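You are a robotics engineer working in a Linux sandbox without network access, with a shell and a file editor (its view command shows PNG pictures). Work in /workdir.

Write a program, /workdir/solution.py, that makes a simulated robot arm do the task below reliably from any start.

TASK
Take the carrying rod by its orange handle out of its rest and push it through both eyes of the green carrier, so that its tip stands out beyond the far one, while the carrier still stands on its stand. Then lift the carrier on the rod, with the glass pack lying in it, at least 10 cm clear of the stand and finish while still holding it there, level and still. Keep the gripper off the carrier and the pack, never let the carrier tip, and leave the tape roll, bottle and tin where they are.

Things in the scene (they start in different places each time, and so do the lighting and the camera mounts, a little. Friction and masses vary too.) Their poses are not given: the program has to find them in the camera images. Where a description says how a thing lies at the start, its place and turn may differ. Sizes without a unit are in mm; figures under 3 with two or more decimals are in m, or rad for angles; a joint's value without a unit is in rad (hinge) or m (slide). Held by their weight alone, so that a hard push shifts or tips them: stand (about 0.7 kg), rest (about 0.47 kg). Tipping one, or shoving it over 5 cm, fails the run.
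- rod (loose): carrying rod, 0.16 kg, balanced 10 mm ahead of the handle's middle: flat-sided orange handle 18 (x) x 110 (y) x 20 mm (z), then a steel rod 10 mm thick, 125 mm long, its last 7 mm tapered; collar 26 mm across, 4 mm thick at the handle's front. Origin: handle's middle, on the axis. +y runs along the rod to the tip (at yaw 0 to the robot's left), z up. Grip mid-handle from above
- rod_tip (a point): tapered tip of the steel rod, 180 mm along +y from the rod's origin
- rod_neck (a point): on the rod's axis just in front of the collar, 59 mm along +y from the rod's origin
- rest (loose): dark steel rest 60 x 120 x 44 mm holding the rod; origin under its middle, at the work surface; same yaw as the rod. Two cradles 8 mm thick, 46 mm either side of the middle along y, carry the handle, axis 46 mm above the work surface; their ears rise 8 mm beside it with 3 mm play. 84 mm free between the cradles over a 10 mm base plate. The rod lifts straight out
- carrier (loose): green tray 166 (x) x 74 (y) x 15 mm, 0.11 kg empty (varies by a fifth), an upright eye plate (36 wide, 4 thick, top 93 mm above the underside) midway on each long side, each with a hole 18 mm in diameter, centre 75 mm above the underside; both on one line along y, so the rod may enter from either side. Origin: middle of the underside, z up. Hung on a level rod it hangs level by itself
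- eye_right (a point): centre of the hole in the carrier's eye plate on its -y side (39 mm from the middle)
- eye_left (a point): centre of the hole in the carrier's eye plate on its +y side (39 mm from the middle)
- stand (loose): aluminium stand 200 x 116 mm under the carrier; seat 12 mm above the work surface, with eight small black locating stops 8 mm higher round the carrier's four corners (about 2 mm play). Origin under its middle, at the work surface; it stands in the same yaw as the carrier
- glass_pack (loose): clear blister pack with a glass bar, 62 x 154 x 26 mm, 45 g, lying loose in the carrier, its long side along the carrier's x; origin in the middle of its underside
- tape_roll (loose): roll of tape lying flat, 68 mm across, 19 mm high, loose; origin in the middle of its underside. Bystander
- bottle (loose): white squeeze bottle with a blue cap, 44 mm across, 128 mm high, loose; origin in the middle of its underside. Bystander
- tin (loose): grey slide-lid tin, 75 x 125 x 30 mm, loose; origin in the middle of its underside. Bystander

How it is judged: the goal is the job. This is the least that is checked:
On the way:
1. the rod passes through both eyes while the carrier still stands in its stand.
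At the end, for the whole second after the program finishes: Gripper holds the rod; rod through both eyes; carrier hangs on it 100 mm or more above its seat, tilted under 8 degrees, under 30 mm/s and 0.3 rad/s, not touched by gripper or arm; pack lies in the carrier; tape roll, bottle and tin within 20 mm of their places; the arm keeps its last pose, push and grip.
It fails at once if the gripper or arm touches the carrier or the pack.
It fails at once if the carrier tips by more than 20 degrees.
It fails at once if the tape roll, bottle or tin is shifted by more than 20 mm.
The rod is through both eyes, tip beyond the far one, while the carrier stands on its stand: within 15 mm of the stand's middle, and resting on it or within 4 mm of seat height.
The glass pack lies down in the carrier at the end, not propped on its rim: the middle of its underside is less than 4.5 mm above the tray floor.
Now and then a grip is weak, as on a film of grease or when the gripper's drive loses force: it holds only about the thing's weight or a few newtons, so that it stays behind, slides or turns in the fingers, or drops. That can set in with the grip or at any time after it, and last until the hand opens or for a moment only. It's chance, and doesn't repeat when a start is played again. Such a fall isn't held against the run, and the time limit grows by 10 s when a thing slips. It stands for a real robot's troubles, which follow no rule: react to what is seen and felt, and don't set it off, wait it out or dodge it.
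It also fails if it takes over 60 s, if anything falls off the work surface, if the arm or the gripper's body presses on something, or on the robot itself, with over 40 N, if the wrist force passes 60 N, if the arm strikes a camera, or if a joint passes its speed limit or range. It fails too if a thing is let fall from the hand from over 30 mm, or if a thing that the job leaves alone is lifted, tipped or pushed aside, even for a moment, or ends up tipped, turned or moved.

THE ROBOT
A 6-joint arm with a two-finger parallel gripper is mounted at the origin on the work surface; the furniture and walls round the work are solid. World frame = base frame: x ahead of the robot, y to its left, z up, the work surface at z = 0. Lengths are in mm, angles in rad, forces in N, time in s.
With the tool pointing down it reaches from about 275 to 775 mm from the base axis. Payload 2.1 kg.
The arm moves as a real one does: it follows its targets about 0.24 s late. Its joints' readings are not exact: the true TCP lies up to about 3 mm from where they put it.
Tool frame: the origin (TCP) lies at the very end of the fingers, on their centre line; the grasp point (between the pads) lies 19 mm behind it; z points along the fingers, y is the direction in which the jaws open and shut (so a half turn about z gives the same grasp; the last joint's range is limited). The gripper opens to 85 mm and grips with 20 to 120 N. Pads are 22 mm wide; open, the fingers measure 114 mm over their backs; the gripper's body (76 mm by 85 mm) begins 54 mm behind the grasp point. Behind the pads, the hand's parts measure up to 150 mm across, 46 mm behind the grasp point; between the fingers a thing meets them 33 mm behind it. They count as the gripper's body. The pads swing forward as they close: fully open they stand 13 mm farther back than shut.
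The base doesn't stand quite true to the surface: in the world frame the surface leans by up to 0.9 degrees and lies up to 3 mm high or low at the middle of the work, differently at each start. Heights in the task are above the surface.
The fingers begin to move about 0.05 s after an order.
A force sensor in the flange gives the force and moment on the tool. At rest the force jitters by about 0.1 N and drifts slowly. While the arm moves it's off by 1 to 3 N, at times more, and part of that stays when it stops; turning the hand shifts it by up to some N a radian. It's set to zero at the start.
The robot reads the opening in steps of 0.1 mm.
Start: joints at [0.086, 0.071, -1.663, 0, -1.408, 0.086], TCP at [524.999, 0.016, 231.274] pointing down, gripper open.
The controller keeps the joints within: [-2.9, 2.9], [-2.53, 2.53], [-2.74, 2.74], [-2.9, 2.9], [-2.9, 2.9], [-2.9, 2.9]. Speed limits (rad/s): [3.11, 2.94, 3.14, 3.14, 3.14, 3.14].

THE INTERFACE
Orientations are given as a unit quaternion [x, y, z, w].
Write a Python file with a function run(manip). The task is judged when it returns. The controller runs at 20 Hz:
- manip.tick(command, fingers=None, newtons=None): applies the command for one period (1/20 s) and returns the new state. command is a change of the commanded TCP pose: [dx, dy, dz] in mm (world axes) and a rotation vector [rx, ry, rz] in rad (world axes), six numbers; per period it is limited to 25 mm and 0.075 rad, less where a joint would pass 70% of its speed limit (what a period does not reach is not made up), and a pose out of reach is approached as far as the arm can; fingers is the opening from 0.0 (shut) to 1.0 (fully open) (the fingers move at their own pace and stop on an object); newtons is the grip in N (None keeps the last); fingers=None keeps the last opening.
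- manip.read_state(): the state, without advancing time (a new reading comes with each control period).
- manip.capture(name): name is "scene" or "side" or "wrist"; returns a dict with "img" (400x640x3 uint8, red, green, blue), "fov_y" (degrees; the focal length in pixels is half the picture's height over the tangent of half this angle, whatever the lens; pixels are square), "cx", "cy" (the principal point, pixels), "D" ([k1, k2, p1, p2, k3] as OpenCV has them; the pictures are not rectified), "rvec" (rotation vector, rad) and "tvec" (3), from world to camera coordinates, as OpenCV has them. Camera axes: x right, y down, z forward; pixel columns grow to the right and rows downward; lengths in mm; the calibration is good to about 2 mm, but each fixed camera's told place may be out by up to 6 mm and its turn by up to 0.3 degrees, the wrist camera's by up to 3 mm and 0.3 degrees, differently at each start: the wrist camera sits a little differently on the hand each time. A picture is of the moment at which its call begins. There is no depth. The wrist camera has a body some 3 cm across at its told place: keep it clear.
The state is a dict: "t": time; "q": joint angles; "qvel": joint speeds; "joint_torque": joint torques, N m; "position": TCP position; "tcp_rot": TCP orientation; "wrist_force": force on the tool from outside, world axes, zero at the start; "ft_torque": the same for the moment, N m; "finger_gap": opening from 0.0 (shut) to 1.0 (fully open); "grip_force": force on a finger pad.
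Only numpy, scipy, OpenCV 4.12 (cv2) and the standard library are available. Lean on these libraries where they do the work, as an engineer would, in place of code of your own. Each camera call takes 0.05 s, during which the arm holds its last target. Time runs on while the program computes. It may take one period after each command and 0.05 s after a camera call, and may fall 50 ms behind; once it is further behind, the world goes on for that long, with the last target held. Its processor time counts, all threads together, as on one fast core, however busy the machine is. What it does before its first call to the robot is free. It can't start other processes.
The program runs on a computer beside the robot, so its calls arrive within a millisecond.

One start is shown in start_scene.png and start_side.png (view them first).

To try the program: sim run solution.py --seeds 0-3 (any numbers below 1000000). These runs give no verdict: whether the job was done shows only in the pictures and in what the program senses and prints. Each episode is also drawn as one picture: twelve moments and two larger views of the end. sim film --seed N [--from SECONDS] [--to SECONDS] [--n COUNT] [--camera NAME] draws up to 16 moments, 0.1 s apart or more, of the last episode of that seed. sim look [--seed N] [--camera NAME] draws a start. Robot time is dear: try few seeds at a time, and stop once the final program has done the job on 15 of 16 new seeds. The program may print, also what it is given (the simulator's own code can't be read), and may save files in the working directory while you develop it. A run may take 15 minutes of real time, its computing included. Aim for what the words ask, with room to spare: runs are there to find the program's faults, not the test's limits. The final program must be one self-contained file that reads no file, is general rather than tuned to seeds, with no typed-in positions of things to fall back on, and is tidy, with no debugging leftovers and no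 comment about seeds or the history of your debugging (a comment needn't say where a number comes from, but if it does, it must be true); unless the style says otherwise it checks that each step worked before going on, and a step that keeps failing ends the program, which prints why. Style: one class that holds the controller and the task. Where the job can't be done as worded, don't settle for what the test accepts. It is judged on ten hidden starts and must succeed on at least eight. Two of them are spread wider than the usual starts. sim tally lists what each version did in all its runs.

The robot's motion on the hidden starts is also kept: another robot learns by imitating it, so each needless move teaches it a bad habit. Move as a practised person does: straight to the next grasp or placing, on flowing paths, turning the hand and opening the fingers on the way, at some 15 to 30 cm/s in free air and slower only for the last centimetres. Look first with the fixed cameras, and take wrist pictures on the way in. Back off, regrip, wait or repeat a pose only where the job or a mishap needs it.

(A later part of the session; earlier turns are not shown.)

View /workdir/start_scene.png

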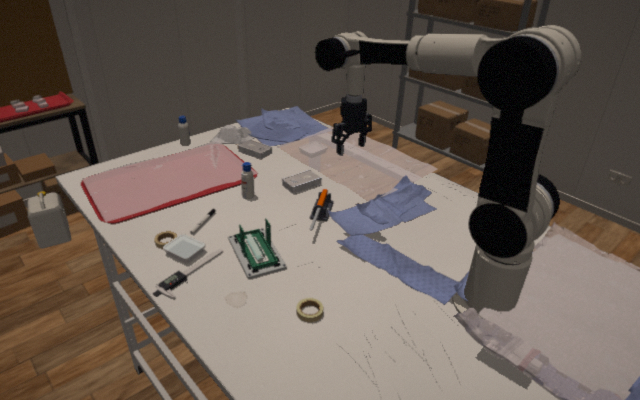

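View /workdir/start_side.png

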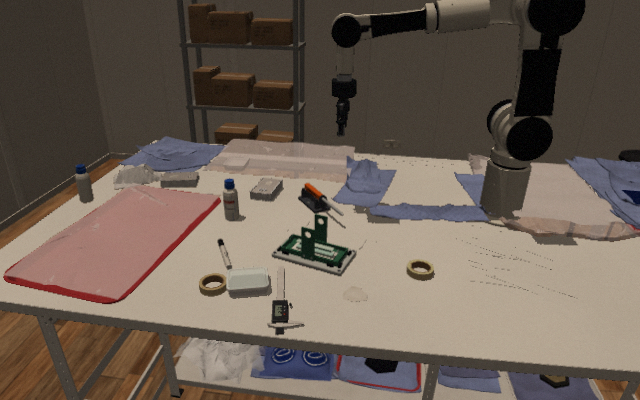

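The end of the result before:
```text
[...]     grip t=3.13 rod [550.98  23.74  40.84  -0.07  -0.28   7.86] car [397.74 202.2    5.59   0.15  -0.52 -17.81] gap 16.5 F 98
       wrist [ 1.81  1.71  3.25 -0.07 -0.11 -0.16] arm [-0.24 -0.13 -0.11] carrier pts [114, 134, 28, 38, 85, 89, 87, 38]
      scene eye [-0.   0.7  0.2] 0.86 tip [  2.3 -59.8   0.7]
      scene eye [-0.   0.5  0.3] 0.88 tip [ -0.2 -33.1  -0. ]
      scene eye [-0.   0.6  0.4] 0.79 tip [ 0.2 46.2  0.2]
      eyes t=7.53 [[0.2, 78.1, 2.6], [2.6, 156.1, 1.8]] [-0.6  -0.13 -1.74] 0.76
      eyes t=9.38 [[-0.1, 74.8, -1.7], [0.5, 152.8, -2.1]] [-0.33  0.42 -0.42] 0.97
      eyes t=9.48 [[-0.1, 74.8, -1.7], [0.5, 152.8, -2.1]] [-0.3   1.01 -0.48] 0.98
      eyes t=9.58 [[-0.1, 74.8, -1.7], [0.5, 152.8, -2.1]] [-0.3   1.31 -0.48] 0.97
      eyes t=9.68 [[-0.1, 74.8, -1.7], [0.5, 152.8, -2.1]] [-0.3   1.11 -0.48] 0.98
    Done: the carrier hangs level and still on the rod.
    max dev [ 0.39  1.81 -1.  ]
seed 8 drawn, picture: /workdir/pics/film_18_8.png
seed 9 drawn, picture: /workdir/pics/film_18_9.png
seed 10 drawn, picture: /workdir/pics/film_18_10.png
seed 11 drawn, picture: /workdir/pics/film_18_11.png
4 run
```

```bash
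cd /workdir; cat > dev/t3.py <<'E'
import sys; sys.path[:0]=['dev','.']
import solution as m, numpy as np, cv2
from replay import Replay
from t1 import draw
np.set_printoptions(suppress=True,linewidth=200)
rows=[]
for n in sys.argv[1:]:
    T=m.CarrierLift(Replay(n)); T.survey(); T.approach(); T.grip(); P=T.poses
    c=[s for s in T.seen if s.thing=='carrier'][2:8]; I=[]
    for s in c[::2]:
        im=np.clip(s.view.image,0,255).astype(np.uint8)[...,::-1].copy(); X=m.camera(P,s.view)@P['carrier']
        for p in m.project(s.view,m.apply(X,m.carrier_edges(s.view,X)[0][0])): cv2.circle(im,tuple(np.rint(p).astype(int)),0,(255,0,255),-1)
        for p in s.matches[2]: cv2.circle(im,tuple(np.rint(p).astype(int)),1,(0,255,255),-1)
        I.append(im)
    rows.append(np.hstack(I))
cv2.imwrite('pics/z.png',np.vstack(rows))
E
python3 dev/t3.py 8 9 10 11
```

View /workdir/pics/z.png

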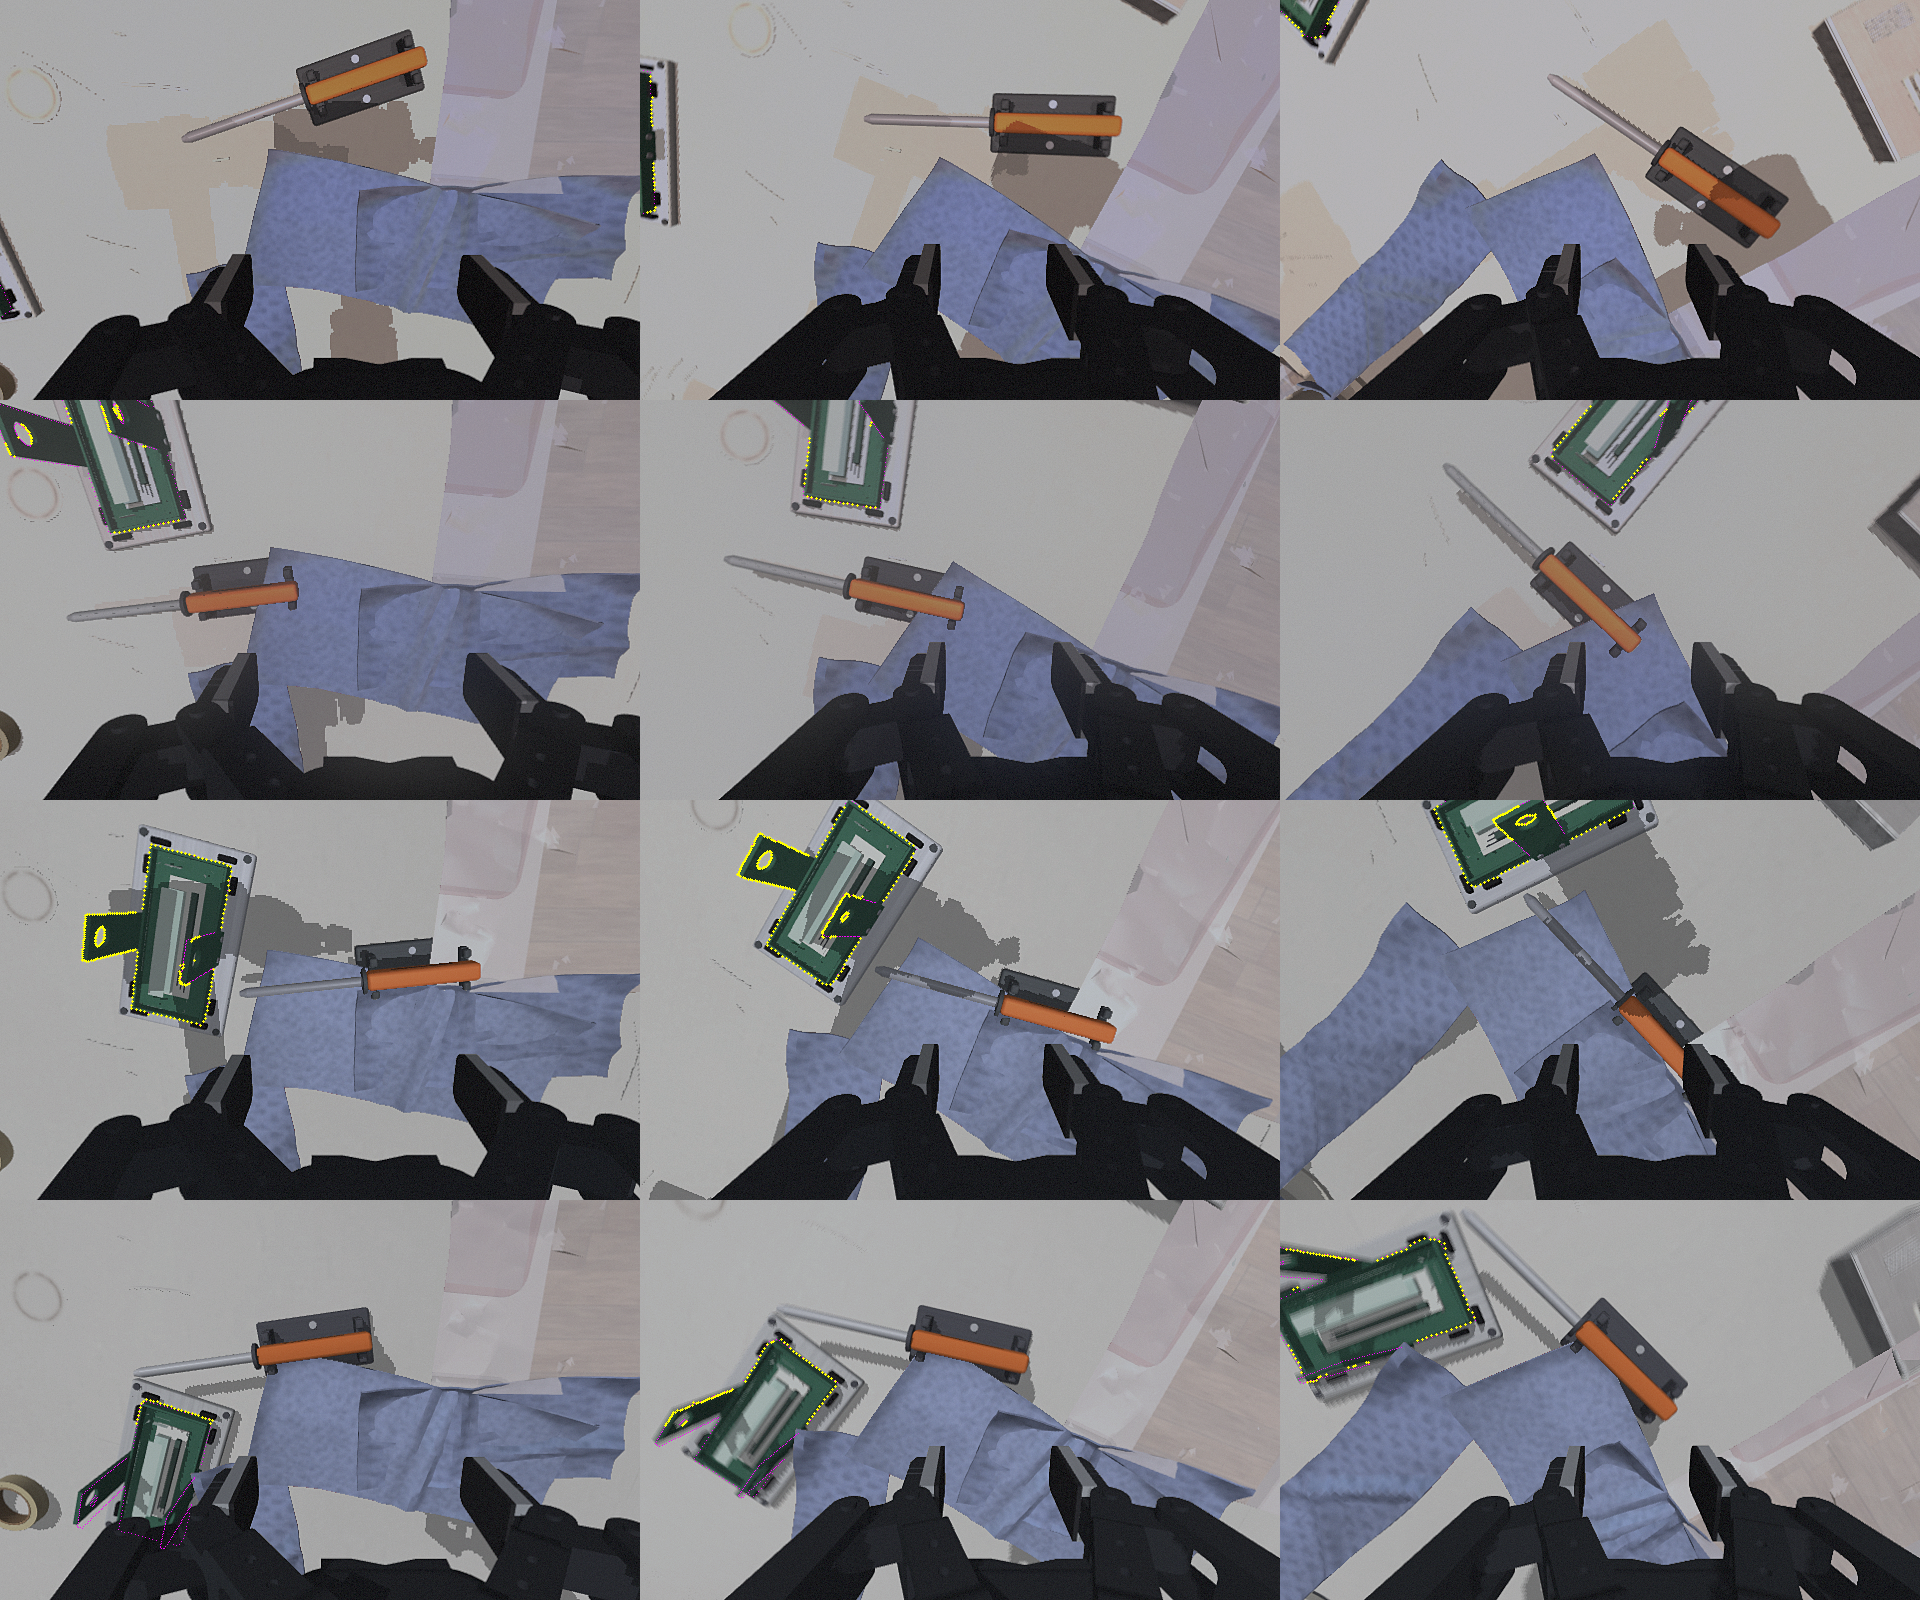

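```bash
cd /workdir; cat > dev/t4.py <<'E'
import sys; sys.path[:0]=['dev','.']
import solution as m, numpy as np, cv2
from replay import Replay
from t1 import draw
np.set_printoptions(suppress=True,linewidth=200)
rows=[]
for n in sys.argv[1:]:
    R=Replay(n); T=m.CarrierLift(R); T.survey(); T.approach(); T.grip(); P=T.poses
    c=[s for s in T.seen if s.thing=='carrier']
    for s in c: s.view.size[1]=400
    I=[draw(s.view,m.camera(P,s.view)@P['carrier'],m.carrier_edges,480) for s in c[:3]]
    R.i=max(i for i,l in enumerate(R.L) if l[0]=='cap')-1
    v=T.look('wrist'); X,_=T.carrier_on_rod(m.pose((0,113,-79)))
    I.append(draw(v,m.camera(P,v)@T.pictured_rod()@X,m.carrier_edges,480))
    rows.append(np.hstack(I))
cv2.imwrite('pics/z.png',np.vstack(rows))
E
python3 dev/t4.py 8 9 10 11
```

View /workdir/pics/z.png

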